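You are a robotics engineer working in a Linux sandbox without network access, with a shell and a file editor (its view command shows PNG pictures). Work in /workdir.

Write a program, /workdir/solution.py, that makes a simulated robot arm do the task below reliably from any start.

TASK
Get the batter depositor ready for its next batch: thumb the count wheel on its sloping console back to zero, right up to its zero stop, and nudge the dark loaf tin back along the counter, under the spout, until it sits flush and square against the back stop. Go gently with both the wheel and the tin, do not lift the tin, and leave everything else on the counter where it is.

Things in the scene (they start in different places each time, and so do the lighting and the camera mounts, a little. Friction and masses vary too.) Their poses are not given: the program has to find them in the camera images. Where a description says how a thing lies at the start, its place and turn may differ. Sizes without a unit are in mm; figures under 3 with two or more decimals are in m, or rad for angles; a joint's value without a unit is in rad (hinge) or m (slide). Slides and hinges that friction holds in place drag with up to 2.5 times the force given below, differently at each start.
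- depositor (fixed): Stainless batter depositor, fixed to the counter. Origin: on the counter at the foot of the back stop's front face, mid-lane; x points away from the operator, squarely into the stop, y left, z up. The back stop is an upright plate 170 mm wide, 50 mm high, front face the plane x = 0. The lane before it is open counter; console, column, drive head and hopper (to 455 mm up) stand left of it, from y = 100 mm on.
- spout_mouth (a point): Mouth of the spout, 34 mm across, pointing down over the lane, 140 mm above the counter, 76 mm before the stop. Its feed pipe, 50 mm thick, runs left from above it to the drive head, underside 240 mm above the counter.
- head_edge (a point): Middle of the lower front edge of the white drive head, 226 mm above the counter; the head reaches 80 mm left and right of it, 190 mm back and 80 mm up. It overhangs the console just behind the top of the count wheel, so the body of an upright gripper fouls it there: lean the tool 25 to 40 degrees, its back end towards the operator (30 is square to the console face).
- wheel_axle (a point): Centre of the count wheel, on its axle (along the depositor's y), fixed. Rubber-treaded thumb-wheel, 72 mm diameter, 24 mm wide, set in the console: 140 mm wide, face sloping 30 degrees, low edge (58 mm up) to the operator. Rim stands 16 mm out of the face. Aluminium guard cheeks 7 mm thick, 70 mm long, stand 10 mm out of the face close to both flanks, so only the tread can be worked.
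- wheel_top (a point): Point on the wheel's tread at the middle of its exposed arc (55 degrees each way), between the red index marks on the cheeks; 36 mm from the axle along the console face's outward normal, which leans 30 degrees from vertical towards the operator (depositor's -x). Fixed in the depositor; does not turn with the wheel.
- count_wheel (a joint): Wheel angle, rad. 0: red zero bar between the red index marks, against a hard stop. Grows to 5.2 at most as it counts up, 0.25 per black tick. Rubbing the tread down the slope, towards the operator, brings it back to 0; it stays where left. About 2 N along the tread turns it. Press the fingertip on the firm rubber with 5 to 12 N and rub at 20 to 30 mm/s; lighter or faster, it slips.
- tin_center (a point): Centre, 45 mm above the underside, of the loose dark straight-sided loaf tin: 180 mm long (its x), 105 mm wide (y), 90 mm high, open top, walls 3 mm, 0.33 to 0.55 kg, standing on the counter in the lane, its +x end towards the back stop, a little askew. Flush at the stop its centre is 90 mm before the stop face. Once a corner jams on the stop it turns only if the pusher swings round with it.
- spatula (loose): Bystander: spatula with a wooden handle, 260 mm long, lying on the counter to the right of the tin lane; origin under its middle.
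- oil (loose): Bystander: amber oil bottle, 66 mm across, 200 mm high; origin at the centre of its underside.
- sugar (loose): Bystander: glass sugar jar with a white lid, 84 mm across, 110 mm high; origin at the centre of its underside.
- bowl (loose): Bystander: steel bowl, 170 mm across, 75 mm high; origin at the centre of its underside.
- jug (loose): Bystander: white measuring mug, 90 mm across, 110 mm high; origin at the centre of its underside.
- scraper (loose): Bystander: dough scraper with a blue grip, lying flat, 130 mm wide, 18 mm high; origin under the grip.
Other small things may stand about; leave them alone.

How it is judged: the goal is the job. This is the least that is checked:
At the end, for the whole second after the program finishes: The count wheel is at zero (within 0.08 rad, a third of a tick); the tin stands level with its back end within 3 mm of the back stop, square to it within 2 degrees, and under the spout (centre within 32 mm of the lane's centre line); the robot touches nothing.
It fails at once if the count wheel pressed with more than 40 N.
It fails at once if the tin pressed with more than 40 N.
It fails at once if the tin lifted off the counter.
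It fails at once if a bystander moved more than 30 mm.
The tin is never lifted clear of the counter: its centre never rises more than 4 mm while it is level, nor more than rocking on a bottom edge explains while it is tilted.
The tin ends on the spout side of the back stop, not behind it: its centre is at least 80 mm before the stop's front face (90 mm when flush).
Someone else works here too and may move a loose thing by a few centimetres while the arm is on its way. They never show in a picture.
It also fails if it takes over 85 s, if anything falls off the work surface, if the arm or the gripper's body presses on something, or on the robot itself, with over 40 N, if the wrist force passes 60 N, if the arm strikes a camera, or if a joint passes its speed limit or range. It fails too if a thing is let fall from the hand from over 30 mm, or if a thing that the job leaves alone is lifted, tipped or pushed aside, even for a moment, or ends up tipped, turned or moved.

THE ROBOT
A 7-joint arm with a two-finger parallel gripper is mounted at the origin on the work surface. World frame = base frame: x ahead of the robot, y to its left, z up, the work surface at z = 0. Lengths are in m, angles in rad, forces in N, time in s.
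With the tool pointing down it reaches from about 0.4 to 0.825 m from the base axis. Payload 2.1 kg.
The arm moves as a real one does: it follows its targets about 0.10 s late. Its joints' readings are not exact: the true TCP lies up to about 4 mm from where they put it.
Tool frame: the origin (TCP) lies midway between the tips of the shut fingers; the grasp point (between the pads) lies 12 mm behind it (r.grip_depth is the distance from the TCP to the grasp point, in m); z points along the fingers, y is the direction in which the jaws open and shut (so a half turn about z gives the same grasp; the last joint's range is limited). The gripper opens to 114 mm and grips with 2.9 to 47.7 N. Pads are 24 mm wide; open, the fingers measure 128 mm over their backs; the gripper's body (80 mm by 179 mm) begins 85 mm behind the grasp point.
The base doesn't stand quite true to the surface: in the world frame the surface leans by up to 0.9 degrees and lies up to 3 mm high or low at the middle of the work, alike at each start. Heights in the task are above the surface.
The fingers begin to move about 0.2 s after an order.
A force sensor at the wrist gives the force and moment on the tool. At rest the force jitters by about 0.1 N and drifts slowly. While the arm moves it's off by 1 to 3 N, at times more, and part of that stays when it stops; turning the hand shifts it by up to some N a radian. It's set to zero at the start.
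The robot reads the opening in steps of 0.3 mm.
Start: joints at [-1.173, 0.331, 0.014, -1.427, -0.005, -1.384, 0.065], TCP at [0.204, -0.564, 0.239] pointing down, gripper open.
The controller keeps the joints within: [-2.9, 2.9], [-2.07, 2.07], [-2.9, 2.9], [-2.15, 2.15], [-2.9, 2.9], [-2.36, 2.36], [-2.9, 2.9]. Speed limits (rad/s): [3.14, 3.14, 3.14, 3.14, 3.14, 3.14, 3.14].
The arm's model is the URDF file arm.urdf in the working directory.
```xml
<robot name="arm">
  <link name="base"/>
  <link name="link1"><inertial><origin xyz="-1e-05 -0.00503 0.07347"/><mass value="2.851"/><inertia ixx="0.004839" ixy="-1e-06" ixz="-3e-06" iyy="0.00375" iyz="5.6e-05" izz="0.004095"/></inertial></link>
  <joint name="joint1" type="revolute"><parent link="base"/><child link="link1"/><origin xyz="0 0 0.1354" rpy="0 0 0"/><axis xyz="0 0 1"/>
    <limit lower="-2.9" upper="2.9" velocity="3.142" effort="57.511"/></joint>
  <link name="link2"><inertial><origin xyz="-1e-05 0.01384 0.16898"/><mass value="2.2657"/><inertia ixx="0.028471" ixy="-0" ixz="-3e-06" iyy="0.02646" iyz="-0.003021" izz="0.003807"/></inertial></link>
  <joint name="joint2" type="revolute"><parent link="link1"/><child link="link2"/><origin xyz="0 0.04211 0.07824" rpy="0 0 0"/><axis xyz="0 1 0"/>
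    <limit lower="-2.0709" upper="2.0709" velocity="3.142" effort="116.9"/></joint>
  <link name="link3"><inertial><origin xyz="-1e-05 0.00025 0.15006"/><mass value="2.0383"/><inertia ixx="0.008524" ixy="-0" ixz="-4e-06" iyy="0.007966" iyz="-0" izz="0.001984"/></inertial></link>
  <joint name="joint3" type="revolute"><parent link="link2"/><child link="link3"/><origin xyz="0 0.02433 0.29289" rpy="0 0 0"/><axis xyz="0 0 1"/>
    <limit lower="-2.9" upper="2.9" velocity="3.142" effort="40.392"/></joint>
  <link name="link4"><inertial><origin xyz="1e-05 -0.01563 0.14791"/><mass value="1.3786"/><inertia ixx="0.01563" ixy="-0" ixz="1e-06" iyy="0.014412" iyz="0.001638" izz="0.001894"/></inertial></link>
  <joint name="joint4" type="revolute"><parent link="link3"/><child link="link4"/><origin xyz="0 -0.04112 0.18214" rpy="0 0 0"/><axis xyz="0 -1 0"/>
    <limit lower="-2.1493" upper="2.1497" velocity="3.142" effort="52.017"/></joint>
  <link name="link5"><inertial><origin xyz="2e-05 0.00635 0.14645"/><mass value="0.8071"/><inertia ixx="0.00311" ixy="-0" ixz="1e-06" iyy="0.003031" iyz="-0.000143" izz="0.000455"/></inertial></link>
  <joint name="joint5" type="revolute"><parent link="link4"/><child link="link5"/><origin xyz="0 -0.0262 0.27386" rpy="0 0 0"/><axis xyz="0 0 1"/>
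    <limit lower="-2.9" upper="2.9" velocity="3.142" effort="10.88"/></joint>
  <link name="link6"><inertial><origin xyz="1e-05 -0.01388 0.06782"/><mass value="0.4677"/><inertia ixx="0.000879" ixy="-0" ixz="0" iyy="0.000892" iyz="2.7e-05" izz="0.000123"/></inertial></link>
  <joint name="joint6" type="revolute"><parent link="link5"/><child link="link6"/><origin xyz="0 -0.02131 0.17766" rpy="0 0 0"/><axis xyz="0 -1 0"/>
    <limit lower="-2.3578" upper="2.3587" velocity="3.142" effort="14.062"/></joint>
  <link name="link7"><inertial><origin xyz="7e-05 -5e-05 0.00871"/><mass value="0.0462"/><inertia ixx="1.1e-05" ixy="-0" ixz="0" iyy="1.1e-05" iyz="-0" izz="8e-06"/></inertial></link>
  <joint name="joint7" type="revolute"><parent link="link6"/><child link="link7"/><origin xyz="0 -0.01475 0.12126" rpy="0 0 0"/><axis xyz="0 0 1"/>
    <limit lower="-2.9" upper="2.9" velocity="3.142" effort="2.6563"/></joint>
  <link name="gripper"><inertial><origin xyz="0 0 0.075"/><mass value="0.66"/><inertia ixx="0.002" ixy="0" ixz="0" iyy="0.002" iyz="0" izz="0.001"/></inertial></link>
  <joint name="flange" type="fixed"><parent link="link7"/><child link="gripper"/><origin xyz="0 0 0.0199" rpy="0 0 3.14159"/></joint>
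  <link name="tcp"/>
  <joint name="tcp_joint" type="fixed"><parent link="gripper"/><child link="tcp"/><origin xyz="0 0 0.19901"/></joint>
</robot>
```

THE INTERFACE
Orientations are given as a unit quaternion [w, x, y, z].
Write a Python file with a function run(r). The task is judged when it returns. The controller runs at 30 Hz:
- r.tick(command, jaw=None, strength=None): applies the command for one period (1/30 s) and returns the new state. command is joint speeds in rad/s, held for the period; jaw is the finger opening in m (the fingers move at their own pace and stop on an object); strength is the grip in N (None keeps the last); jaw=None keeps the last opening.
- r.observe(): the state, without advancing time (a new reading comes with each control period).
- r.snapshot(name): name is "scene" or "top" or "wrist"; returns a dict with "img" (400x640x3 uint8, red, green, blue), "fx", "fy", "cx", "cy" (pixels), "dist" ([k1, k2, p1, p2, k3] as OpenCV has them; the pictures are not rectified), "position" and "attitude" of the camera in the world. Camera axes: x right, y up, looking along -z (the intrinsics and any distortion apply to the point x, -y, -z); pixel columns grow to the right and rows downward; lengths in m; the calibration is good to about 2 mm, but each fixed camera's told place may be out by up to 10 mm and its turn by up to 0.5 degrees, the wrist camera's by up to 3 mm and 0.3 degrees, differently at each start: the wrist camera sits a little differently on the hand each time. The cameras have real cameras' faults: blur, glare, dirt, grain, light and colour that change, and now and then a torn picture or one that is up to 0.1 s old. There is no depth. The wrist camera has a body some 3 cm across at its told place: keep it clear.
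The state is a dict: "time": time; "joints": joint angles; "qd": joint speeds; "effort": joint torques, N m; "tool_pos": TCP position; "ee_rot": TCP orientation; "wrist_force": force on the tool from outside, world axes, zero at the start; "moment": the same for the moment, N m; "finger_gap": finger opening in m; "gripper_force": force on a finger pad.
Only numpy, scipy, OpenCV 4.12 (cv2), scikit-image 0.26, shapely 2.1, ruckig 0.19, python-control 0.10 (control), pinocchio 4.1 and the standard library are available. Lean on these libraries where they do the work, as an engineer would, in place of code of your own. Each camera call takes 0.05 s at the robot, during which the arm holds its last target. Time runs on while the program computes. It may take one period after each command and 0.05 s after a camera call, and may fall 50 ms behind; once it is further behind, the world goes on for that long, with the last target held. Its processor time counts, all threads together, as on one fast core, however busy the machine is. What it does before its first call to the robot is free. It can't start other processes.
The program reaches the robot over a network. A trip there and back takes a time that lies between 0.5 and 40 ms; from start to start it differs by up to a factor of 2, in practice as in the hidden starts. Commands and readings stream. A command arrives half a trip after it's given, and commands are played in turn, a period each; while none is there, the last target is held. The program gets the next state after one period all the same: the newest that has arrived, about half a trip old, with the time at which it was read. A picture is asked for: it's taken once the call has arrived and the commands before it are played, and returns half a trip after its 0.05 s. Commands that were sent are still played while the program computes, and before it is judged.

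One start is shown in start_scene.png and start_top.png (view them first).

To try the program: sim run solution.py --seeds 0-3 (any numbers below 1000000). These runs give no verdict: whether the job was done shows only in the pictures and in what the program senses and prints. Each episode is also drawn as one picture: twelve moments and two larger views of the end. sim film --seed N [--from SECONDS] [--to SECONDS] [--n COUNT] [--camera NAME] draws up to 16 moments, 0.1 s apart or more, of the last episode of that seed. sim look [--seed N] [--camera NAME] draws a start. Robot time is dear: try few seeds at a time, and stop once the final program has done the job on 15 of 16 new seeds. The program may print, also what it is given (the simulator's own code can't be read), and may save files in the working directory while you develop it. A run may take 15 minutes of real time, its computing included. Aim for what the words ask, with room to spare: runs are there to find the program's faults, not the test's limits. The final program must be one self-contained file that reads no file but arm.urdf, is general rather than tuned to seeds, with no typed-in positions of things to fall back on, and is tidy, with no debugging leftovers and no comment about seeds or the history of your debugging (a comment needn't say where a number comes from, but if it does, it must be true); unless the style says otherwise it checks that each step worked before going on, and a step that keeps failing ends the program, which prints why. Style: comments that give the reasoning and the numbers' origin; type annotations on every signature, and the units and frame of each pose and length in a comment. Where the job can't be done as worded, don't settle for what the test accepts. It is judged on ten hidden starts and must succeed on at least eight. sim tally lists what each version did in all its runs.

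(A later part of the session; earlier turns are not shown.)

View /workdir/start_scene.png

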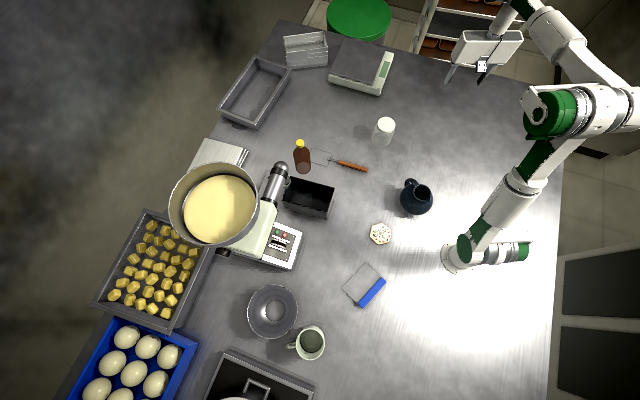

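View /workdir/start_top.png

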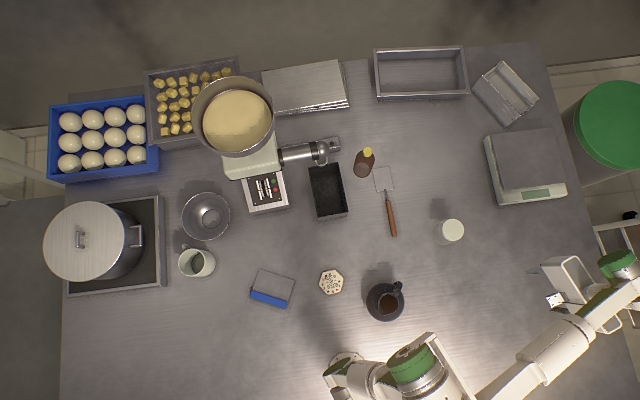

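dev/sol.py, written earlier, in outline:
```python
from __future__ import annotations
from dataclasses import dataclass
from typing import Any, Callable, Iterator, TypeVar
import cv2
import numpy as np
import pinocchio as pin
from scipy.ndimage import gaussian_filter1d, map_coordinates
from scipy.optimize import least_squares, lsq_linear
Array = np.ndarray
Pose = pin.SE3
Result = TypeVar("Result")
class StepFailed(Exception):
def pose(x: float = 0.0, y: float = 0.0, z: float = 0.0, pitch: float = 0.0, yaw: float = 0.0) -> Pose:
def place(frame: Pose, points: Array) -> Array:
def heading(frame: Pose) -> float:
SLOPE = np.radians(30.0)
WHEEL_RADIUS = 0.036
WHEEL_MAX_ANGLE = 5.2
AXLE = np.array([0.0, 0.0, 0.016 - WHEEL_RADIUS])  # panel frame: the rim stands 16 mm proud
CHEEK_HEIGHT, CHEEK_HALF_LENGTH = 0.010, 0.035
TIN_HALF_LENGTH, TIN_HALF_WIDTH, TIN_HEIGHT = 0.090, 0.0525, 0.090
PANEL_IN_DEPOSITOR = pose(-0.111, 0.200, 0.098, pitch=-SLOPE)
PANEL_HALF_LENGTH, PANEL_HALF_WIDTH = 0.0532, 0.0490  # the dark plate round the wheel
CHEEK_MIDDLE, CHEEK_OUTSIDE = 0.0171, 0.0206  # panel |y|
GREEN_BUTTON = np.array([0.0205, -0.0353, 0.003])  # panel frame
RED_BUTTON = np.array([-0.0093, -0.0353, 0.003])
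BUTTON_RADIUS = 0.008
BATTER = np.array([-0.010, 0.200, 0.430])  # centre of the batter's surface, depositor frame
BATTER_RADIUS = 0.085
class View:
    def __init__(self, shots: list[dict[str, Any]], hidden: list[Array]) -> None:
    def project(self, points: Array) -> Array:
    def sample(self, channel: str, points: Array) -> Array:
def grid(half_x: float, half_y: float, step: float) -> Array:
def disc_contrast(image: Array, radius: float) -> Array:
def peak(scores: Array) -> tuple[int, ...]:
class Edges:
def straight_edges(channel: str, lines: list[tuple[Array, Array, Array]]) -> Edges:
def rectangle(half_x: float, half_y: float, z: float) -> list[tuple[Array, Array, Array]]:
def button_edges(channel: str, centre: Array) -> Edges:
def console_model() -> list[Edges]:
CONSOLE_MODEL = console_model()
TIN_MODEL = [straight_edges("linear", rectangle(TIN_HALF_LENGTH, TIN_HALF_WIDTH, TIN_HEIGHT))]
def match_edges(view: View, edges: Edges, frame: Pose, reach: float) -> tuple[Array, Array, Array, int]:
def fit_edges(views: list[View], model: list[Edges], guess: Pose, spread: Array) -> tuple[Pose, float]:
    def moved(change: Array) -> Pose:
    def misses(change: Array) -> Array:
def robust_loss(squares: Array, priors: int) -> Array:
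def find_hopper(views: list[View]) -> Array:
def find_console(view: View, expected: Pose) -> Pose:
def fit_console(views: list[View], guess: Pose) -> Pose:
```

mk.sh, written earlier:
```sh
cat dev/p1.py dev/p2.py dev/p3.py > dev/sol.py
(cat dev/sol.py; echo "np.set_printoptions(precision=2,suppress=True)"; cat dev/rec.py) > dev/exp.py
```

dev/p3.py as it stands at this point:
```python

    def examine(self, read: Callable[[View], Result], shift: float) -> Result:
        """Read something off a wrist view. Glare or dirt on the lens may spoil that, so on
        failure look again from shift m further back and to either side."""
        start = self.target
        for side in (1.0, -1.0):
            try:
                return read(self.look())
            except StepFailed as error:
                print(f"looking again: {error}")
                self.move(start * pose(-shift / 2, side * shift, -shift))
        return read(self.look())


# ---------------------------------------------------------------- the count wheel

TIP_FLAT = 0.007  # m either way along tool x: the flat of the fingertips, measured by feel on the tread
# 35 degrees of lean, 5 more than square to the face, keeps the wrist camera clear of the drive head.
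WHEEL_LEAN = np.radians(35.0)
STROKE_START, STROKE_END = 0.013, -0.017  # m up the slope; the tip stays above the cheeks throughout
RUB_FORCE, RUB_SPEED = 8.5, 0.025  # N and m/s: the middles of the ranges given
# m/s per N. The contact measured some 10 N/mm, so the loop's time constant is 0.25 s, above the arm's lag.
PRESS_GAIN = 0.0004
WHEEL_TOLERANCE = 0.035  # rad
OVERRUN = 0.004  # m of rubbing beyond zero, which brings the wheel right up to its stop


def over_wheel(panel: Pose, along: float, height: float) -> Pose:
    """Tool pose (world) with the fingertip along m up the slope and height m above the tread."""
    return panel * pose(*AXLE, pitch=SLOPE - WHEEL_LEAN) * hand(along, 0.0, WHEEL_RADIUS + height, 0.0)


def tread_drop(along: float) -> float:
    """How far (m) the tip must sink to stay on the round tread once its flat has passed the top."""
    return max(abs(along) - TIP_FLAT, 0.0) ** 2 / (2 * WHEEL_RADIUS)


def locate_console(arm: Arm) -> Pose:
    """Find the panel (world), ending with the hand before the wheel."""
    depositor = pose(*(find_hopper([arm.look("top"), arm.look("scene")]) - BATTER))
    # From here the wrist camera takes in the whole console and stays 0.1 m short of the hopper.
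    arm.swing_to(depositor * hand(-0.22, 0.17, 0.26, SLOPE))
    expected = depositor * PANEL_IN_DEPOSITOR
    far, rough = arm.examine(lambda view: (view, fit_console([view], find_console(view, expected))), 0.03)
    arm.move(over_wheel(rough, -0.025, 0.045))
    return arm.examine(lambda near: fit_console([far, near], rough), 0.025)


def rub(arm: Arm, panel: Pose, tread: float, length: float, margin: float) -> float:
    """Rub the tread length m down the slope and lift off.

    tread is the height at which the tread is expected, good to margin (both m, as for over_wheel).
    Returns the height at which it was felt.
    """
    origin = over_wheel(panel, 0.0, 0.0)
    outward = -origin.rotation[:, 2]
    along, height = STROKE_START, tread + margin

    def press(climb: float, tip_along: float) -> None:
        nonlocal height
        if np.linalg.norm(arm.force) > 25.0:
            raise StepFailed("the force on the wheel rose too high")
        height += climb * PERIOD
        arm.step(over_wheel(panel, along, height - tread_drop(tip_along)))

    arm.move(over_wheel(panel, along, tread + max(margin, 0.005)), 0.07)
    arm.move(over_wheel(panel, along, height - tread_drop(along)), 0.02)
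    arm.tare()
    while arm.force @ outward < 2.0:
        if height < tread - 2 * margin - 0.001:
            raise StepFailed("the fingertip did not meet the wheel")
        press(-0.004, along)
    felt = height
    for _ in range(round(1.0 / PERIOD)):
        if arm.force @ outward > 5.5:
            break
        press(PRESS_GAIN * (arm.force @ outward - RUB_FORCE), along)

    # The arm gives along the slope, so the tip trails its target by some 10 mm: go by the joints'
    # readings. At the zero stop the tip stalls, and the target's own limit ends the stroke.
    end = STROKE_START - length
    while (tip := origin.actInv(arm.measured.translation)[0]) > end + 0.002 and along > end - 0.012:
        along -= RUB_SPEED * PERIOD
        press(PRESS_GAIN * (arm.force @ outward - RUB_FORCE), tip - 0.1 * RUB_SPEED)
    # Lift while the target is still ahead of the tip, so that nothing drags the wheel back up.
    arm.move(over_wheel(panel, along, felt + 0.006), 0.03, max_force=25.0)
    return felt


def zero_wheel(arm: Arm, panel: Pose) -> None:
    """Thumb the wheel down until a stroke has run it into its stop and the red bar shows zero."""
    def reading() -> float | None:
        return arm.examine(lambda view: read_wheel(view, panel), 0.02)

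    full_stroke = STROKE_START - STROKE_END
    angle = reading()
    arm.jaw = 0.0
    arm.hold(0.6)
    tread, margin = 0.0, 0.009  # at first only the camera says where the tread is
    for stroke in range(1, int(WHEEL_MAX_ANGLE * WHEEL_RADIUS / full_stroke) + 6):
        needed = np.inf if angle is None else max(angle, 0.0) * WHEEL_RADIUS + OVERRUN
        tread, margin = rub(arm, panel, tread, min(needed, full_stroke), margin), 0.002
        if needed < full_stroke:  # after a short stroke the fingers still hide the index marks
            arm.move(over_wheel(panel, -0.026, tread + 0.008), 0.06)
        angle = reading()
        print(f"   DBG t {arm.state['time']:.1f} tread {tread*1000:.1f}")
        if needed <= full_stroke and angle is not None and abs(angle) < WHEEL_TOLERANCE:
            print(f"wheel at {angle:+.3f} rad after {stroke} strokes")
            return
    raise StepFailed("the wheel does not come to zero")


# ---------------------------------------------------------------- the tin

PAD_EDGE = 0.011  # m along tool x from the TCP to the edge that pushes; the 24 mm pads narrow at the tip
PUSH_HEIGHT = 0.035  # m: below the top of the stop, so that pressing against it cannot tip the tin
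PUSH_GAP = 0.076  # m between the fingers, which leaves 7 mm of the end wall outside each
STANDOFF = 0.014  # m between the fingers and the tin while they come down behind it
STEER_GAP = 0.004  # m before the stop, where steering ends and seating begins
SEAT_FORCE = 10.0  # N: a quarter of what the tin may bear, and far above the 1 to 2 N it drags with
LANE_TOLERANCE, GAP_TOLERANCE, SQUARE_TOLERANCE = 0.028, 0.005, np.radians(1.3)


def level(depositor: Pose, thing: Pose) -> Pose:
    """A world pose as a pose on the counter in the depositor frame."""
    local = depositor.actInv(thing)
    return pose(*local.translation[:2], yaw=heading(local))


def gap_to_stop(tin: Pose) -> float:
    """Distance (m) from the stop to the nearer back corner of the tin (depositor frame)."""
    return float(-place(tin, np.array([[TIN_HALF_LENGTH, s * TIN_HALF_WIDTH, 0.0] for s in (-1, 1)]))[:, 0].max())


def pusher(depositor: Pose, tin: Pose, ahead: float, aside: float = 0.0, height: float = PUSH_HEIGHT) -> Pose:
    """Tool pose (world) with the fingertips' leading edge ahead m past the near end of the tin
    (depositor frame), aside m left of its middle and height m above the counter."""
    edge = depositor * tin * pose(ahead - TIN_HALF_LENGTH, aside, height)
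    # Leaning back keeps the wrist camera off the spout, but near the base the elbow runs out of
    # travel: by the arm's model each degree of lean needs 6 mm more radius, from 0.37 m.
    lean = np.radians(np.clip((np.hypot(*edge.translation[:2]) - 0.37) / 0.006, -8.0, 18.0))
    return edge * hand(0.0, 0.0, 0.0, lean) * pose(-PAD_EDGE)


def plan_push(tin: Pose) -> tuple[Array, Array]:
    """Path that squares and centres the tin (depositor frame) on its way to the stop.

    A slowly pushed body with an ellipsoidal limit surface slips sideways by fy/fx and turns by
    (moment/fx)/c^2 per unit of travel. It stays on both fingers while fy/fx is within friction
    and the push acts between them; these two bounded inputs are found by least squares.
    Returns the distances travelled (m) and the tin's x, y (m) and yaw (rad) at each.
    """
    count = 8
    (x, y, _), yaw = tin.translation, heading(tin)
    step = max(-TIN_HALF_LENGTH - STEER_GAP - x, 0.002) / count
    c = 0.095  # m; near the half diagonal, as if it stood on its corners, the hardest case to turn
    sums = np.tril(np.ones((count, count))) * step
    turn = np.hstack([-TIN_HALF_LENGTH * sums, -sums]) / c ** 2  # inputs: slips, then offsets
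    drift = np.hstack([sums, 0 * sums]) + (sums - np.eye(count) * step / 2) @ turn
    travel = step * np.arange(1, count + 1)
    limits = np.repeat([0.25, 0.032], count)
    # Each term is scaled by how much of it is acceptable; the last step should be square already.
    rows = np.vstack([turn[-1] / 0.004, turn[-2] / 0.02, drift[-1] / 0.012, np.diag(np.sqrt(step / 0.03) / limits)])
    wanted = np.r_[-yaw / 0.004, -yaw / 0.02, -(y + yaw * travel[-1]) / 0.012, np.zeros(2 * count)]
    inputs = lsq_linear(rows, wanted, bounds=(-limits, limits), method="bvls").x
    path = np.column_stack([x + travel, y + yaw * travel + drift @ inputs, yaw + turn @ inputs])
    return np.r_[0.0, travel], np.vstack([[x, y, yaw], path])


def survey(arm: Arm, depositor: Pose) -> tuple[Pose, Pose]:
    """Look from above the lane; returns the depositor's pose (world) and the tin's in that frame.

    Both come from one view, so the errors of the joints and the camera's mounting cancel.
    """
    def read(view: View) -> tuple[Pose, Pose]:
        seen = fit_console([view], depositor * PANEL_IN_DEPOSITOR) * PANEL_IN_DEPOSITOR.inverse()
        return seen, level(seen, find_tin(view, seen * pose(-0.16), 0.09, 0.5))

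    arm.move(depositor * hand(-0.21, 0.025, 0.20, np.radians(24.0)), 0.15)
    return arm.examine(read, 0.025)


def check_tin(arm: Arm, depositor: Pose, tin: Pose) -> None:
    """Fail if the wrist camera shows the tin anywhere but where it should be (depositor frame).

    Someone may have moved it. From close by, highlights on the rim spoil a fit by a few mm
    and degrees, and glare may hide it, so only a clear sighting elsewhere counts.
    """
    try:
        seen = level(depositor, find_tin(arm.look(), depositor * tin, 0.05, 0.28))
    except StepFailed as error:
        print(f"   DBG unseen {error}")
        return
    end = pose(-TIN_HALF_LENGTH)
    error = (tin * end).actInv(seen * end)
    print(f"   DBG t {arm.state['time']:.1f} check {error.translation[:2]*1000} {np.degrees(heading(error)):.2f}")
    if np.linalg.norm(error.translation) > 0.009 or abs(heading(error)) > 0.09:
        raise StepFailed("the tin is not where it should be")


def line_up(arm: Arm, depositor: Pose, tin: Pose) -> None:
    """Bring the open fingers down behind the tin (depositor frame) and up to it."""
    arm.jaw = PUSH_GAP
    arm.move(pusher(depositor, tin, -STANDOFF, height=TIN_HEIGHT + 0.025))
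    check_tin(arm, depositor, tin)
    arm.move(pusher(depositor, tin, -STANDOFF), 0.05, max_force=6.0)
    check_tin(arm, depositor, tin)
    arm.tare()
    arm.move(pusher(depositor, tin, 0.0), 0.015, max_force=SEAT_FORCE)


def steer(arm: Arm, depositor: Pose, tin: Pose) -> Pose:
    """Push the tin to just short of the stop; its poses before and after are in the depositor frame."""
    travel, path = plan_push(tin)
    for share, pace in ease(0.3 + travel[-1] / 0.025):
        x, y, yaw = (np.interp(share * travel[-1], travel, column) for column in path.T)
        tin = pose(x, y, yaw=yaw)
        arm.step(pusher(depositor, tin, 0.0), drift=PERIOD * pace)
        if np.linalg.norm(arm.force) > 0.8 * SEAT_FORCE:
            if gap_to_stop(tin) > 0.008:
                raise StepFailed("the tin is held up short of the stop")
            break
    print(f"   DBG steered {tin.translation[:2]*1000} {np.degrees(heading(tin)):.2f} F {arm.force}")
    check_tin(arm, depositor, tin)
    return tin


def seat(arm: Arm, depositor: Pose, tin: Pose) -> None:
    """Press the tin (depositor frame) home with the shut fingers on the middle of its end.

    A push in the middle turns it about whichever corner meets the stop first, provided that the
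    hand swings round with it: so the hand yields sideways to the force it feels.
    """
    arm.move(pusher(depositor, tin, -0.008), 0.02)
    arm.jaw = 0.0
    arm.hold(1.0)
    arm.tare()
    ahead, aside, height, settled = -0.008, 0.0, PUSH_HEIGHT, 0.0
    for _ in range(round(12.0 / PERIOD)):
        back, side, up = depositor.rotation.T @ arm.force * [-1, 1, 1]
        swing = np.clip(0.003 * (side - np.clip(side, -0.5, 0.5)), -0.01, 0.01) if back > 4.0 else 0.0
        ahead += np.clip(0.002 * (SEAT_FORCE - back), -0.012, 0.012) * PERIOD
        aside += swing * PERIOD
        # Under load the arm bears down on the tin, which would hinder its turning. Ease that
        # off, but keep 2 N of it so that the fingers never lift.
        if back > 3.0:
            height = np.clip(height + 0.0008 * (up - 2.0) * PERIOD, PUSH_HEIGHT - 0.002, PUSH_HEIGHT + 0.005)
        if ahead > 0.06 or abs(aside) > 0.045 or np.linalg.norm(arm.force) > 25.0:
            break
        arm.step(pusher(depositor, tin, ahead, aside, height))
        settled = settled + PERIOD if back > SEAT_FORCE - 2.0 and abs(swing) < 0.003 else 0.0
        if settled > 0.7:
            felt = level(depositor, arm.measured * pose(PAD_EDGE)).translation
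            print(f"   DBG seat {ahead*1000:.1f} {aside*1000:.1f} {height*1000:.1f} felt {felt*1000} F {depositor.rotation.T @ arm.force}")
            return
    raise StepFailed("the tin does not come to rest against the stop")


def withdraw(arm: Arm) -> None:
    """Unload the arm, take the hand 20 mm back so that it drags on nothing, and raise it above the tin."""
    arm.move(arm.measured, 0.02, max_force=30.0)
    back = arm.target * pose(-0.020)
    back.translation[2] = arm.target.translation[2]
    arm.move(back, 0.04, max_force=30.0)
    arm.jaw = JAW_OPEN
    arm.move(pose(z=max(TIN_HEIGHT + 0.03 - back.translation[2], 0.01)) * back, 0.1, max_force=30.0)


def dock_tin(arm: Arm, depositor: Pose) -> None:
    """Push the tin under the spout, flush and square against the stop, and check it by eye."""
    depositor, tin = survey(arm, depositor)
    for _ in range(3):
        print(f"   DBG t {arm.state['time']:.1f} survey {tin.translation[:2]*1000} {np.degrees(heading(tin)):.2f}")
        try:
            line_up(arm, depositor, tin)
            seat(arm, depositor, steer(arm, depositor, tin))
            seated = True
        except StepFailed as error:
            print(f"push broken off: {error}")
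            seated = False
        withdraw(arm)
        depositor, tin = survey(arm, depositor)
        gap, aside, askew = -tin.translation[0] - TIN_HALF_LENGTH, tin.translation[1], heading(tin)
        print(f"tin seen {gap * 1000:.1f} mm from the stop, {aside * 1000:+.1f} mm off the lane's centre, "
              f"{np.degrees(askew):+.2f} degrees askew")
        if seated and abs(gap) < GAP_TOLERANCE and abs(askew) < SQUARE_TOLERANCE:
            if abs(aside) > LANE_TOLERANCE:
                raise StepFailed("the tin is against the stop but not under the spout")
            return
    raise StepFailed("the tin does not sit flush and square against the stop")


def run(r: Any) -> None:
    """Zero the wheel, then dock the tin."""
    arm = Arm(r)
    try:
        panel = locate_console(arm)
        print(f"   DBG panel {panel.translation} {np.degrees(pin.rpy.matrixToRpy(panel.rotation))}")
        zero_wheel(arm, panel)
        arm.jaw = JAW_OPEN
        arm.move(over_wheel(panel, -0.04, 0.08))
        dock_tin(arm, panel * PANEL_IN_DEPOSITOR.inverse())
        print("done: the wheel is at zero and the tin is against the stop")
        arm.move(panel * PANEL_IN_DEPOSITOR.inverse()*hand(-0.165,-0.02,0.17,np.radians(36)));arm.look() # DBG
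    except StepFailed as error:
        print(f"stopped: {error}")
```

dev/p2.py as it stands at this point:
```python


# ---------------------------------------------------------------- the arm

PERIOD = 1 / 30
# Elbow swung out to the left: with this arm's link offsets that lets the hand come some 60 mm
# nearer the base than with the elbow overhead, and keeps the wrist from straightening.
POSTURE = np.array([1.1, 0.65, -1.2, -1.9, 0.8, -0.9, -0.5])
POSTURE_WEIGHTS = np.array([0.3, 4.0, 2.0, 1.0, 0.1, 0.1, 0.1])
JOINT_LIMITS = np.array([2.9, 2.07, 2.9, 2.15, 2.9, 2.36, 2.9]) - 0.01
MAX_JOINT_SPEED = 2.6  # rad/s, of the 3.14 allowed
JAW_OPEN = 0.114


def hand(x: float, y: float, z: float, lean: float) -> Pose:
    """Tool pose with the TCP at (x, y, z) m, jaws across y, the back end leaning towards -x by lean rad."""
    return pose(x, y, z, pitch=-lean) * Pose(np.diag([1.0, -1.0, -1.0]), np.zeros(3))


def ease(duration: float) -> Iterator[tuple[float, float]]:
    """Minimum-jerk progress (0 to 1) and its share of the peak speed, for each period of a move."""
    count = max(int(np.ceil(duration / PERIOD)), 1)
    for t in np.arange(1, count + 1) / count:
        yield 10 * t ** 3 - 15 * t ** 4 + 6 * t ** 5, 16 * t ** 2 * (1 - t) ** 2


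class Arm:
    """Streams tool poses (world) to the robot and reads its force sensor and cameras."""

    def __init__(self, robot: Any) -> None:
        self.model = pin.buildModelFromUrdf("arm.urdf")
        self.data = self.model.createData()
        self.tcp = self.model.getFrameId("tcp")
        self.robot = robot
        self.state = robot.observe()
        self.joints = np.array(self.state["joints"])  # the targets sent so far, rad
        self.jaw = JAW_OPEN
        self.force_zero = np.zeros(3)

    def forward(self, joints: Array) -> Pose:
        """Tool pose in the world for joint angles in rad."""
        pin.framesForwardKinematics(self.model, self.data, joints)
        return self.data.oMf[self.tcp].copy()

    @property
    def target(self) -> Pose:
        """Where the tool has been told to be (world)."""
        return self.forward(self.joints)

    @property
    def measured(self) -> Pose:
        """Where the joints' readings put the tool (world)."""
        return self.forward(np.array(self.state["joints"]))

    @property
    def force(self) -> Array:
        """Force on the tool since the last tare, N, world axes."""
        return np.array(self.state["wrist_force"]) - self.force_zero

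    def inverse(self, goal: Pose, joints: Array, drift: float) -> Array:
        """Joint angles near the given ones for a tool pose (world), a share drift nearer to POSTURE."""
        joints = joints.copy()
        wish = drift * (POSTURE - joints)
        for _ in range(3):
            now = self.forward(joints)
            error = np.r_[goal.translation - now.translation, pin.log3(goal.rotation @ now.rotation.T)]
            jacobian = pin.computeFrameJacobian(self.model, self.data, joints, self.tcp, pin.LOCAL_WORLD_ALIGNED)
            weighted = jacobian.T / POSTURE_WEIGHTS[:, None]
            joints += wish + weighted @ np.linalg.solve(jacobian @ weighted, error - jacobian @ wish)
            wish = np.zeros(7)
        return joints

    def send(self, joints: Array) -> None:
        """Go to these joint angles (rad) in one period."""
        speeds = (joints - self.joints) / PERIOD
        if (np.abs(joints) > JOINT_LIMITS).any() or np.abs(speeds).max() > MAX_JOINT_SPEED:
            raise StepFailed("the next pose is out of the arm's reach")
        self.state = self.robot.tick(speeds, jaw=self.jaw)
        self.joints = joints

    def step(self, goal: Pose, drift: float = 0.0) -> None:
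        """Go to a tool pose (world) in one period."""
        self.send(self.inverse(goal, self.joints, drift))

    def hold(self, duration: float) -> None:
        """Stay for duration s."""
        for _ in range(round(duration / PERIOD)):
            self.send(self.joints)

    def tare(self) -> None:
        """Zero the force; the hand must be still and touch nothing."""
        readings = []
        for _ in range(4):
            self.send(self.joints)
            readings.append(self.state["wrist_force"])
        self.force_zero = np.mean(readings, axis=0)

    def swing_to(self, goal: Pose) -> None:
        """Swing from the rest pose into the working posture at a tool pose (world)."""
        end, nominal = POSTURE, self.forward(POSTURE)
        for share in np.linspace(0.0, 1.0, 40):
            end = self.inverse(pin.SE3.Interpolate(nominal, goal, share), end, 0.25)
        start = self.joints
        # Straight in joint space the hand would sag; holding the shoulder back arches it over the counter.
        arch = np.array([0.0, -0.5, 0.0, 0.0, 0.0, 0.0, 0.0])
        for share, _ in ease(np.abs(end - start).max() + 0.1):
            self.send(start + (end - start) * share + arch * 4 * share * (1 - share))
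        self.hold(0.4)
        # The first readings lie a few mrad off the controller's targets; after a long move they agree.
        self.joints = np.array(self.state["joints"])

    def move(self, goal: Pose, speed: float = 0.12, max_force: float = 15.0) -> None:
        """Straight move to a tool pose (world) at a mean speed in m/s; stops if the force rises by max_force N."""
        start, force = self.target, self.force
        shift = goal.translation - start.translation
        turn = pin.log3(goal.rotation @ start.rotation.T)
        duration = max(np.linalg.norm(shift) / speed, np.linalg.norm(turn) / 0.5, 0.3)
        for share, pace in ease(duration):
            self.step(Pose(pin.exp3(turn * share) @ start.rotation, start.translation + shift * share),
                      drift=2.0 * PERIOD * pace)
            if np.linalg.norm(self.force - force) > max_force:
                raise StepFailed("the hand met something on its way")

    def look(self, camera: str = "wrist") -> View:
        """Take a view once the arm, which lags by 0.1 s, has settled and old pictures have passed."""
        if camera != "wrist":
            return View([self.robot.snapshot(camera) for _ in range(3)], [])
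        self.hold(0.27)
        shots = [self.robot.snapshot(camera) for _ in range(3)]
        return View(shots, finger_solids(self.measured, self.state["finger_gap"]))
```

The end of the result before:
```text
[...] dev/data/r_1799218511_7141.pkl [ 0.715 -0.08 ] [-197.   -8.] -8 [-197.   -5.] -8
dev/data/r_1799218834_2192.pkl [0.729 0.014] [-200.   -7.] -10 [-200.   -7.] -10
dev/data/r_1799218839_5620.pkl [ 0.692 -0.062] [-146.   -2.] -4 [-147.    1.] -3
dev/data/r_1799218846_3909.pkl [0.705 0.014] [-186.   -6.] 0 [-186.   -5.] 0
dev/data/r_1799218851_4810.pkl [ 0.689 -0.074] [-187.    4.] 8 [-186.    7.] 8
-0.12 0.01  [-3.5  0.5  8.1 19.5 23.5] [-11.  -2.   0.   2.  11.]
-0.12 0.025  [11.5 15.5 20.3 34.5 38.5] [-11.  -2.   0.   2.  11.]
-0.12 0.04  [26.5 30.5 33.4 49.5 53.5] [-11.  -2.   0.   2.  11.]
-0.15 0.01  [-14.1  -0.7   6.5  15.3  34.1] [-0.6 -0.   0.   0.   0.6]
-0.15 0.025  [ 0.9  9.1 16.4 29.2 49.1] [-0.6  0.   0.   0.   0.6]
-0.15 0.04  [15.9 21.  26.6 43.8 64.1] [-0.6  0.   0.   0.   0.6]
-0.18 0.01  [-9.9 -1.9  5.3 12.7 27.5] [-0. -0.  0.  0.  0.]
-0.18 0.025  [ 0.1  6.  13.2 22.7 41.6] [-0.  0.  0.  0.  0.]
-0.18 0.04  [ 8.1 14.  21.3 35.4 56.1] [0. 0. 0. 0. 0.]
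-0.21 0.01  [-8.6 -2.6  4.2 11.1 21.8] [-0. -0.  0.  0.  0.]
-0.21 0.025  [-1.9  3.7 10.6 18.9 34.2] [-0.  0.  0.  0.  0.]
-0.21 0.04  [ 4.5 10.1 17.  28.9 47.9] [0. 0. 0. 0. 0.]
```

```bash
cd /workdir; python - <<'E'
def rep(s,a,b):
    assert s.count(a)==1,(a,s.count(a));return s.replace(a,b)
s=open('dev/p3.py').read()
s=rep(s,'''        seen = fit_console([view], depositor * PANEL_IN_DEPOSITOR) * PANEL_IN_DEPOSITOR.inverse()
''','''        try:
            seen = fit_console([view], depositor * PANEL_IN_DEPOSITOR) * PANEL_IN_DEPOSITOR.inverse()
        except StepFailed:
            seen = depositor  # glare on the console: the earlier fix is good to about 3 mm
''')
s=rep(s,"    arm.move(depositor * hand(-0.21, 0.025","    arm.jaw = JAW_OPEN  # so that the fingers hide the least\n    arm.move(depositor * hand(-0.21, 0.025")
s=rep(s,"-8.0, 18.0))","-8.0, 24.0))")
s=rep(s,'''    arm.move(pusher(depositor, tin, -STANDOFF), 0.05, max_force=6.0)
''','''    arm.move(pusher(depositor, tin, -STANDOFF, height=push_height(tin)), 0.05, max_force=6.0)
''')
s=rep(s,"arm.move(pusher(depositor, tin, 0.0), 0.015","arm.move(pusher(depositor, tin, 0.0, height=push_height(tin)), 0.015")
s=rep(s,"arm.step(pusher(depositor, tin, 0.0), drift","arm.step(pusher(depositor, tin, 0.0, height=push_height(tin)), drift")
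s=rep(s,"def plan_push(",'''def push_height(tin: Pose) -> float:
    """Height (m) to push the tin (depositor frame) at: sinking by 5 % of the way, so that the
    fingers' friction holds the tin down and never draws it up."""
    return PUSH_HEIGHT + 0.05 * max(-tin.translation[0] - TIN_HALF_LENGTH, 0.0)


def plan_push(''')
a=s.index("def withdraw");b=s.index("def run(")
s=s[:a]+'''def needs_run_up(tin: Pose) -> bool:
    """Whether the tin (depositor frame) is too near the stop to be squared and centred on the way."""
    _, aside, askew = plan_push(tin)[1][-1]
    return tin.translation[0] > RUN_UP_X + 0.015 and (abs(aside) > 0.022 or abs(askew) > np.radians(3.0))


def draw_back(arm: Arm, depositor: Pose, tin: Pose) -> None:
    """Slide the tin (depositor frame) away from the stop, with the fingers inside its near end."""
    arm.jaw = 0.06  # leaves 12 mm between each finger and the side wall
    inside, depth = 0.042, TIN_HEIGHT - 0.018  # m; the leaning fingers then clear the rim by 6 mm or more
    arm.move(pusher(depositor, tin, inside, height=TIN_HEIGHT + 0.02))
    check_tin(arm, depositor, tin)
    arm.move(pusher(depositor, tin, inside, height=depth), 0.04, max_force=6.0)
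    way = tin.translation[0] - RUN_UP_X + 0.015  # m, with the slack before the fingers meet the wall
    arm.move(pusher(depositor, tin, inside - way, height=depth - 0.003), 0.03, max_force=SEAT_FORCE)


def withdraw(arm: Arm, away: float) -> None:
    """Unload the arm, come off the tin's wall by away m along the tool's heading, and rise above the rim."""
    arm.move(arm.measured, 0.02, max_force=30.0)
    along = pose(yaw=heading(arm.target)).rotation[:, 0]
    clear = pose(*(away * along)) * arm.target
    arm.move(clear, 0.04, max_force=30.0)
    arm.move(pose(z=max(TIN_HEIGHT + 0.03 - clear.translation[2], 0.01)) * clear, 0.1, max_force=30.0)


def dock_tin(arm: Arm, depositor: Pose) -> None:
    """Push the tin under the spout, flush and square against the stop, and check it by eye."""
    seated = False
    for tries_left in range(4, -1, -1):
        depositor, tin = survey(arm, depositor)
        gap, aside, askew = -tin.translation[0] - TIN_HALF_LENGTH, tin.translation[1], heading(tin)
        print(f"tin seen {gap * 1000:.1f} mm from the stop, {aside * 1000:+.1f} mm off the lane's centre, "
              f"{np.degrees(askew):+.2f} degrees askew")
        if seated and abs(gap) < GAP_TOLERANCE and abs(aside) < LANE_TOLERANCE and abs(askew) < SQUARE_TOLERANCE:
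            return
        if tries_left == 0 or arm.state["time"] > LAST_PUSH_START:
            break
        seated = False
        try:
            if needs_run_up(tin):
                draw_back(arm, depositor, tin)
                withdraw(arm, 0.012)
                continue
            line_up(arm, depositor, tin)
            seat(arm, depositor, steer(arm, depositor, tin))
            seated = True
        except StepFailed as error:
            print(f"push broken off: {error}")
        withdraw(arm, -0.020)
    raise StepFailed("the tin does not sit under the spout, flush and square against the stop")


'''+s[b:]
s=rep(s,"LANE_TOLERANCE, GAP","""RUN_UP_X = -0.215  # m, depositor frame: about as far back as the hand can still get behind the tin's centre
LAST_PUSH_START = 68.0  # s: a short push and its check take some 15 s of the 85 allowed
LANE_TOLERANCE, GAP""")
s=s.replace('''        arm.move(panel * PANEL_IN_DEPOSITOR.inverse()*hand(-0.165,-0.02,0.17,np.radians(36)));arm.look() # DBG\n''','')
open('dev/p3.py','w').write(s)
E
sh dev/mk.sh; cat > dev/t10.py <<'E'
import sol;from sol import *
import itertools
np.set_printoptions(precision=3,suppress=True,linewidth=150)
Q0=np.array([-1.173, 0.331, 0.014, -1.427, -0.005, -1.384, 0.065])
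class F:
    def __init__(s):s.q=Q0.copy();s.Q=[];s.v=0
    def observe(s):return {'joints':s.q.copy(),'wrist_force':np.zeros(3),'time':len(s.Q)/30}
    def tick(s,c,jaw=None):s.q+=c/30;s.v=max(s.v,abs(c).max());s.Q.append(s.q.copy());return s.observe()
sol.check_tin=lambda *a:None
import builtins;pr=print;sol.print=lambda *a:None
worst={}
def rec(k,v,c):
    if k not in worst or v<worst[k][0]:worst[k]=(round(float(v),3),c)
for c in itertools.product((.67,.71,.77),(-.14,-.04,.06),(-.22,0,.18),(-.23,-.12),(-.22,.22)):
    dx,dy,yaw,tx,ta=c;f=F();a=Arm(f);dep=pose(dx,dy,yaw=yaw);panel=dep*PANEL_IN_DEPOSITOR;ph='swing'
    try:
        a.swing_to(pose(*(place(dep,BATTER)-BATTER))*hand(-.22,.17,.26,SLOPE));n=len(f.Q)
        rec('swing z',min(a.forward(q).translation[2] for q in f.Q[25:]),c)
        ph='wheel';a.move(over_wheel(panel,-.025,.045));a.move(over_wheel(panel,.013,-.005));a.move(over_wheel(panel,-.03,-.005));a.move(over_wheel(panel,-.04,.08))
        ph='survey';a.move(dep*hand(-.21,.025,.2,np.radians(24)),.15);tin=pose(tx,np.sign(ta)*.03,yaw=ta)
        if tx>-.15:
            ph='draw';draw_back(a,dep,tin);withdraw(a,.012)
        ph='line';line_up(a,dep,tin);ph='steer';t=steer(a,dep,tin);withdraw(a,-.02);a.move(dep*hand(-.21,.025,.2,np.radians(24)),.15)
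    except StepFailed as e:pr(c,ph,e,a.joints)
    rec('q4 margin',2.15-np.abs(np.array(f.Q)[:,3]).max(),c);rec('speed',-f.v,c)
    cam=np.array([dep.actInv((a.forward(q)*pose(.084,0,-.1785)).translation) for q in f.Q[::3]])
    rec('cam before dep x',-cam[np.abs(cam[:,1]-.1)<.25,0].max(),c)
pr(worst)
E
python dev/t10.py
```

```text
(0.67, -0.14, 0, -0.23, -0.22) wheel the next pose is out of the arm's reach [ 1.387  0.621 -1.358 -2.139  1.236 -0.473 -0.767]
(0.67, -0.14, 0, -0.23, 0.22) wheel the next pose is out of the arm's reach [ 1.387  0.621 -1.358 -2.139  1.236 -0.473 -0.767]
(0.67, -0.14, 0, -0.12, -0.22) wheel the next pose is out of the arm's reach [ 1.387  0.621 -1.358 -2.139  1.236 -0.473 -0.767]
(0.67, -0.14, 0, -0.12, 0.22) wheel the next pose is out of the arm's reach [ 1.387  0.621 -1.358 -2.139  1.236 -0.473 -0.767]
(0.67, -0.14, 0.18, -0.23, -0.22) wheel the next pose is out of the arm's reach [ 1.659  0.7   -1.873 -2.132  1.073 -0.877 -0.754]
(0.67, -0.14, 0.18, -0.23, 0.22) wheel the next pose is out of the arm's reach [ 1.659  0.7   -1.873 -2.132  1.073 -0.877 -0.754]
(0.67, -0.14, 0.18, -0.12, -0.22) wheel the next pose is out of the arm's reach [ 1.659  0.7   -1.873 -2.132  1.073 -0.877 -0.754]
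(0.67, -0.14, 0.18, -0.12, 0.22) wheel the next pose is out of the arm's reach [ 1.659  0.7   -1.873 -2.132  1.073 -0.877 -0.754]
(0.67, -0.04, 0.18, -0.23, -0.22) wheel the next pose is out of the arm's reach [ 1.843  0.682 -1.699 -2.139  1.013 -0.674 -0.491]
(0.67, -0.04, 0.18, -0.23, 0.22) wheel the next pose is out of the arm's reach [ 1.843  0.682 -1.699 -2.139  1.013 -0.674 -0.491]
(0.67, -0.04, 0.18, -0.12, -0.22) wheel the next pose is out of the arm's reach [ 1.843  0.682 -1.699 -2.139  1.013 -0.674 -0.491]
(0.67, -0.04, 0.18, -0.12, 0.22) wheel the next pose is out of the arm's reach [ 1.843  0.682 -1.699 -2.139  1.013 -0.674 -0.491]
(0.67, 0.06, 0.18, -0.23, -0.22) wheel the next pose is out of the arm's reach [ 1.989  0.612 -1.493 -2.138  0.782 -0.464 -0.111]
(0.67, 0.06, 0.18, -0.23, 0.22) wheel the next pose is out of the arm's reach [ 1.989  0.612 -1.493 -2.138  0.782 -0.464 -0.111]
(0.67, 0.06, 0.18, -0.12, -0.22) wheel the next pose is out of the arm's reach [ 1.989  0.612 -1.493 -2.138  0.782 -0.464 -0.111]
(0.67, 0.06, 0.18, -0.12, 0.22) wheel the next pose is out of the arm's reach [ 1.989  0.612 -1.493 -2.138  0.782 -0.464 -0.111]
(0.71, -0.14, 0.18, -0.23, -0.22) wheel the next pose is out of the arm's reach [ 1.267  0.577 -1.447 -2.14   1.343 -0.666 -1.179]
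(0.71, -0.14, 0.18, -0.23, 0.22) wheel the next pose is out of the arm's reach [ 1.267  0.577 -1.447 -2.14   1.343 -0.666 -1.179]
(0.71, -0.14, 0.18, -0.12, -0.22) wheel the next pose is out of the arm's reach [ 1.267  0.577 -1.447 -2.14   1.343 -0.666 -1.179]
(0.71, -0.14, 0.18, -0.12, 0.22) wheel the next pose is out of the arm's reach [ 1.267  0.577 -1.447 -2.14   1.343 -0.666 -1.179]
(0.71, -0.04, 0.18, -0.23, -0.22) wheel the next pose is out of the arm's reach [ 1.685  0.571 -1.526 -2.139  1.072 -0.536 -0.663]
(0.71, -0.04, 0.18, -0.23, 0.22) wheel the next pose is out of the arm's reach [ 1.685  0.571 -1.526 -2.139  1.072 -0.536 -0.663]
(0.71, -0.04, 0.18, -0.12, -0.22) wheel the next pose is out of the arm's reach [ 1.685  0.571 -1.526 -2.139  1.072 -0.536 -0.663]
(0.71, -0.04, 0.18, -0.12, 0.22) wheel the next pose is out of the arm's reach [ 1.685  0.571 -1.526 -2.139  1.072 -0.536 -0.663]
{'swing z': (0.209, (0.67, -0.14, 0.18, -0.23, -0.22)), 'q4 margin': (0.01, (0.71, -0.14, 0.18, -0.23, -0.22)), 'speed': (-1.816, (0.67, 0.06, 0.18, -0.23, -0.22)), 'cam before dep x': (0.099, (0.67, 0.06, -0.22, -0.23, -0.22))}
```

```bash
cd /workdir; cat > dev/t11.py <<'E'
import sol;from sol import *
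from scipy.optimize import minimize
np.set_printoptions(precision=3,suppress=True,linewidth=150)
class F:
    def observe(s):return {'joints':POSTURE.copy()}
a=Arm(F())
def nominal(g):
    q=POSTURE;n=a.forward(q)
    for s in np.r_[np.linspace(0,1,40),np.ones(20)]:q=a.inverse(pin.SE3.Interpolate(n,g,s),q,.25)
    return q
def best(g,q):
    r=minimize(lambda q:-q[3],q,constraints={'type':'eq','fun':lambda q:pin.log6(a.forward(q).actInv(g)).vector},method='SLSQP');return r.x
for c in [(.685,-.09,.14),(.67,-.12,.18),(.67,-.04,.18),(.70,-.09,.14)]:
  for lean in (35,30,26):
    sol.WHEEL_LEAN=np.radians(lean);panel=pose(c[0],c[1],yaw=c[2])*PANEL_IN_DEPOSITOR
    g=over_wheel(panel,-.029,-.005);q=nominal(g);b=best(g,q);a.forward(b);print(c,lean,q,b,a.data.oMi[4].translation)
E
python dev/t11.py
```

```text
(0.685, -0.09, 0.14) 35 [ 1.348  0.596 -1.307 -2.143  1.348 -0.498 -0.998] [ 1.335  0.883 -1.481 -2.138  1.599 -0.798 -1.137] [0.019 0.346 0.547]
(0.685, -0.09, 0.14) 30 [ 1.317  0.603 -1.293 -2.075  1.139 -0.58  -0.801] [ 1.285  0.99  -1.541 -2.064  1.524 -0.969 -1.041] [0.043 0.378 0.509]
(0.685, -0.09, 0.14) 26 [ 1.281  0.612 -1.276 -2.019  1.02  -0.658 -0.693] [ 1.24   1.052 -1.574 -2.004  1.475 -1.085 -0.986] [0.064 0.393 0.485]
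(0.67, -0.12, 0.18) 35 [ 1.299  0.583 -1.377 -2.195  1.439 -0.587 -1.221] [ 1.273  0.793 -1.486 -2.193  1.598 -0.809 -1.308] [0.031 0.315 0.576]
(0.67, -0.12, 0.18) 30 [ 1.28   0.584 -1.359 -2.127  1.221 -0.636 -1.01 ] [ 1.228  0.923 -1.547 -2.12   1.524 -0.982 -1.203] [0.057 0.355 0.533]
(0.67, -0.12, 0.18) 26 [ 1.251  0.59  -1.337 -2.071  1.087 -0.696 -0.884] [ 1.187  0.998 -1.581 -2.06   1.474 -1.098 -1.142] [0.079 0.375 0.506]
(0.67, -0.04, 0.18) 35 [ 1.509  0.592 -1.332 -2.168  1.3   -0.455 -0.884] [ 1.479  0.891 -1.502 -2.163  1.582 -0.767 -1.06 ] [-0.032  0.348  0.544]
(0.67, -0.04, 0.18) 30 [ 1.471  0.601 -1.32  -2.102  1.099 -0.55  -0.699] [ 1.419  0.998 -1.559 -2.09   1.51  -0.948 -0.974] [-0.008  0.383  0.506]
(0.67, -0.04, 0.18) 26 [ 1.428  0.608 -1.303 -2.045  0.988 -0.635 -0.603] [ 1.369  1.057 -1.59  -2.03   1.462 -1.068 -0.926] [0.013 0.399 0.483]
(0.7, -0.09, 0.14) 35 [ 1.296  0.604 -1.274 -2.111  1.346 -0.507 -1.002] [ 1.295  0.907 -1.471 -2.106  1.61  -0.822 -1.138] [0.035 0.353 0.539]
(0.7, -0.09, 0.14) 30 [ 1.266  0.612 -1.261 -2.043  1.14  -0.588 -0.806] [ 1.249  1.007 -1.53  -2.032  1.533 -0.984 -1.039] [0.059 0.38  0.502]
(0.7, -0.09, 0.14) 26 [ 1.232  0.622 -1.245 -1.987  1.021 -0.667 -0.698] [ 1.207  1.066 -1.564 -1.971  1.483 -1.097 -0.983] [0.079 0.394 0.479]
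```

```bash
cd /workdir; python - <<'E'
def rep(s,a,b):
    assert s.count(a)==1,(a,s.count(a));return s.replace(a,b)
s=open('dev/p2.py').read()
s=rep(s,'''    def send(''','''    def solve(self, goal: Pose) -> Array:
        """Joint angles (rad) for a tool pose (world) in the working posture."""
        joints, nominal = POSTURE, self.forward(POSTURE)
        for share in np.linspace(0.0, 1.0, 40):
            joints = self.inverse(pin.SE3.Interpolate(nominal, goal, share), joints, 0.25)
        return joints

    def send(''')
s=rep(s,'''        end, nominal = POSTURE, self.forward(POSTURE)
        for share in np.linspace(0.0, 1.0, 40):
            end = self.inverse(pin.SE3.Interpolate(nominal, goal, share), end, 0.25)
        start = self.joints
''','''        start, end = self.joints, self.solve(goal)
''')
s=rep(s,"[0.0, -0.5, 0.0","[0.0, -0.62, 0.0")
open('dev/p2.py','w').write(s)
s=open('dev/p3.py').read()
s=rep(s,"shift m further back and to either side","shift m higher and to either side")
s=rep(s,"start * pose(-shift / 2, side * shift, -shift)","pose(z=shift) * start * pose(y=side * shift)")
a=s.index("# 35 degrees of lean");b=s.index("RUB_FORCE, RUB")
s=s[:a]+'''STROKE_START = 0.013  # m up the slope from the top of the tread
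# Ways to rub, best first: the tool's lean (degrees) and the stroke (m). Leaning 35 degrees keeps the
# wrist camera's centre some 40 mm off the drive head and 31 degrees some 25 mm, but less lean and a
# shorter stroke ask less of the elbow when the depositor stands near the robot.
RUBBING_WAYS = ((35.0, 0.030), (33.0, 0.030), (31.0, 0.030), (31.0, 0.022))
TRAIL = 0.012  # m by which the tip may trail its target, as the arm gives along the slope
'''+s[b:]
a=s.index("def over_wheel");b=s.index("def tread_drop")
s=s[:a]+'''def tread_top(panel: Pose, lean: float) -> Pose:
    """Tool pose (world) with the fingertips flat on the tread, leaning by lean degrees; panel in the world."""
    return panel * pose(*AXLE, pitch=SLOPE - np.radians(lean)) * hand(0.0, 0.0, WHEEL_RADIUS, 0.0)


def over(top: Pose, along: float, height: float) -> Pose:
    """Tool pose (world) along m up the slope and height m out from a tool pose on the tread."""
    return top * pose(along, 0.0, -height)


def before_wheel(panel: Pose) -> Pose:
    """Tool pose (world) with a close view of the whole panel and room to work the jaws."""
    return over(tread_top(panel, 29.0), -0.025, 0.045)


'''+s[b:]
s=rep(s,"arm.move(over_wheel(rough, -0.025, 0.045))","arm.move(before_wheel(rough))")
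s=rep(s,"def rub(arm: Arm, panel: Pose,","def rub(arm: Arm, top: Pose,")
s=rep(s,"    tread is the height at which the tread is expected, good to margin (both m, as for over_wheel).","    top is the tool pose on the tread (world) by the camera; the tread is expected tread m out\n    from there, give or take margin m.")
s=rep(s,"    origin = over_wheel(panel, 0.0, 0.0)\n    outward = -origin","    outward = -top")
s=rep(s,"origin.actInv","top.actInv")
s=rep(s,"along > end - 0.012","along > end - TRAIL")
s=rep(s,"    # The arm gives along the slope, so the tip trails its target by some 10 mm: go by the joints'\n    # readings. At the zero stop the tip stalls, and the target's own limit ends the stroke.","    # The tip trails its target, so go by the joints' readings. At the zero stop the tip\n    # stalls, and the target's own limit ends the stroke.")
s=rep(s,"    full_stroke = STROKE_START - STROKE_END\n",'''    for lean, full_stroke in RUBBING_WAYS:
        top = tread_top(panel, lean)
        if (np.abs(arm.solve(over(top, STROKE_START - full_stroke - TRAIL, -0.008))) < JOINT_LIMITS - 0.015).all():
            break
    else:
        raise StepFailed("the wheel is too near the robot to be rubbed")
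''')
s=rep(s,"over_wheel(panel, -0.026, tread + 0.008)","over(top, STROKE_START - full_stroke - TRAIL, tread + 0.008)")
s=rep(s,"rub(arm, panel, tread","rub(arm, top, tread")
s=rep(s,"        arm.jaw = JAW_OPEN\n        arm.move(over_wheel(panel, -0.04, 0.08))\n","        arm.move(before_wheel(panel))\n")
s=s.replace("over_wheel(panel,","over(top,")
open('dev/p3.py','w').write(s)
s=open('dev/t10.py').read()
a=s.index("        ph='wheel'");b=s.index("        ph='survey'")
s=s[:a]+'''        ph='wheel';a.move(before_wheel(panel))
        for lean, fs in RUBBING_WAYS:
            top = tread_top(panel, lean)
            if (np.abs(a.solve(over(top, STROKE_START - fs - TRAIL, -0.008))) < JOINT_LIMITS - 0.015).all():break
        else: raise StepFailed('near')
        if lean<35 and tx<-.2 and ta>0:pr(c[:3],lean,fs)
        a.move(over(top,.013,.009));a.move(over(top,.013,-.005))
        for s in np.linspace(.013,.013-fs-TRAIL,50):a.step(over(top,s,-.007))
        a.move(over(top,s,0));a.move(before_wheel(panel))
'''+s[b:]
s=s.replace("    rec('cam before dep x',-cam[np.abs(cam[:,1]-.1)<.25,0].max(),c)","""    def box(lo,hi):return np.linalg.norm(np.maximum(np.maximum(np.array(lo)-cam,cam-hi),0),axis=1).min()
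    rec('cam-head',box([-.1,.12,.226],[.09,.28,.306]),c);rec('cam-pipe',box([-.106,-.03,.14],[-.05,.12,.29]),c);rec('cam-hopper',box([-.115,.1,.38],[.09,.3,.455]),c)
    T=[dep.actInv(a.forward(q)) for q in f.Q[::2]]
    g=np.array([[x,y,z] for x in(-.04,0,.04) for y in np.linspace(-.09,.09,7) for z in (-.097,-.13,-.17)]+[[x,y,0] for x in(-.012,.012) for y in (-.064,.064)])
    cam=np.vstack([place(t,g) for t in T]);rec('body-head',box([-.1,.12,.226],[.09,.28,.306]),c);rec('body-pipe',box([-.106,-.03,.14],[-.05,.12,.29]),c);rec('body-oil',box([-.17,-.22,0],[-.05,-.115,.2]),c)""").replace("pr(worst)","for k in worst.items():pr(k)").replace("(.67,.71,.77),(-.14,-.04,.06)","(.67,.69,.77),(-.12,-.04,.06)")
open('dev/t10.py','w').write(s)
E
sh dev/mk.sh; python dev/t10.py
```

```text
(0.67, -0.12, 0.18) 31.0 0.022
(0.67, -0.04, 0.18) 31.0 0.03
(0.69, -0.12, 0.18) 33.0 0.03
(0.69, -0.04, 0.18) 33.0 0.03
('swing z', (0.212, (0.67, -0.12, 0.18, -0.23, -0.22)))
('q4 margin', (0.012, (0.67, 0.06, 0, -0.23, -0.22)))
('speed', (-1.816, (0.67, 0.06, 0.18, -0.23, -0.22)))
('cam-head', (0.025, (0.67, -0.04, 0.18, -0.12, 0.22)))
('cam-pipe', (0.061, (0.67, -0.04, 0, -0.12, 0.22)))
('cam-hopper', (0.06, (0.67, -0.12, 0.18, -0.23, -0.22)))
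('body-head', (0.023, (0.67, -0.04, 0.18, -0.12, 0.22)))
('body-pipe', (0.014, (0.67, -0.12, 0.18, -0.23, -0.22)))
('body-oil', (0.019, (0.67, -0.04, -0.22, -0.23, -0.22)))
```

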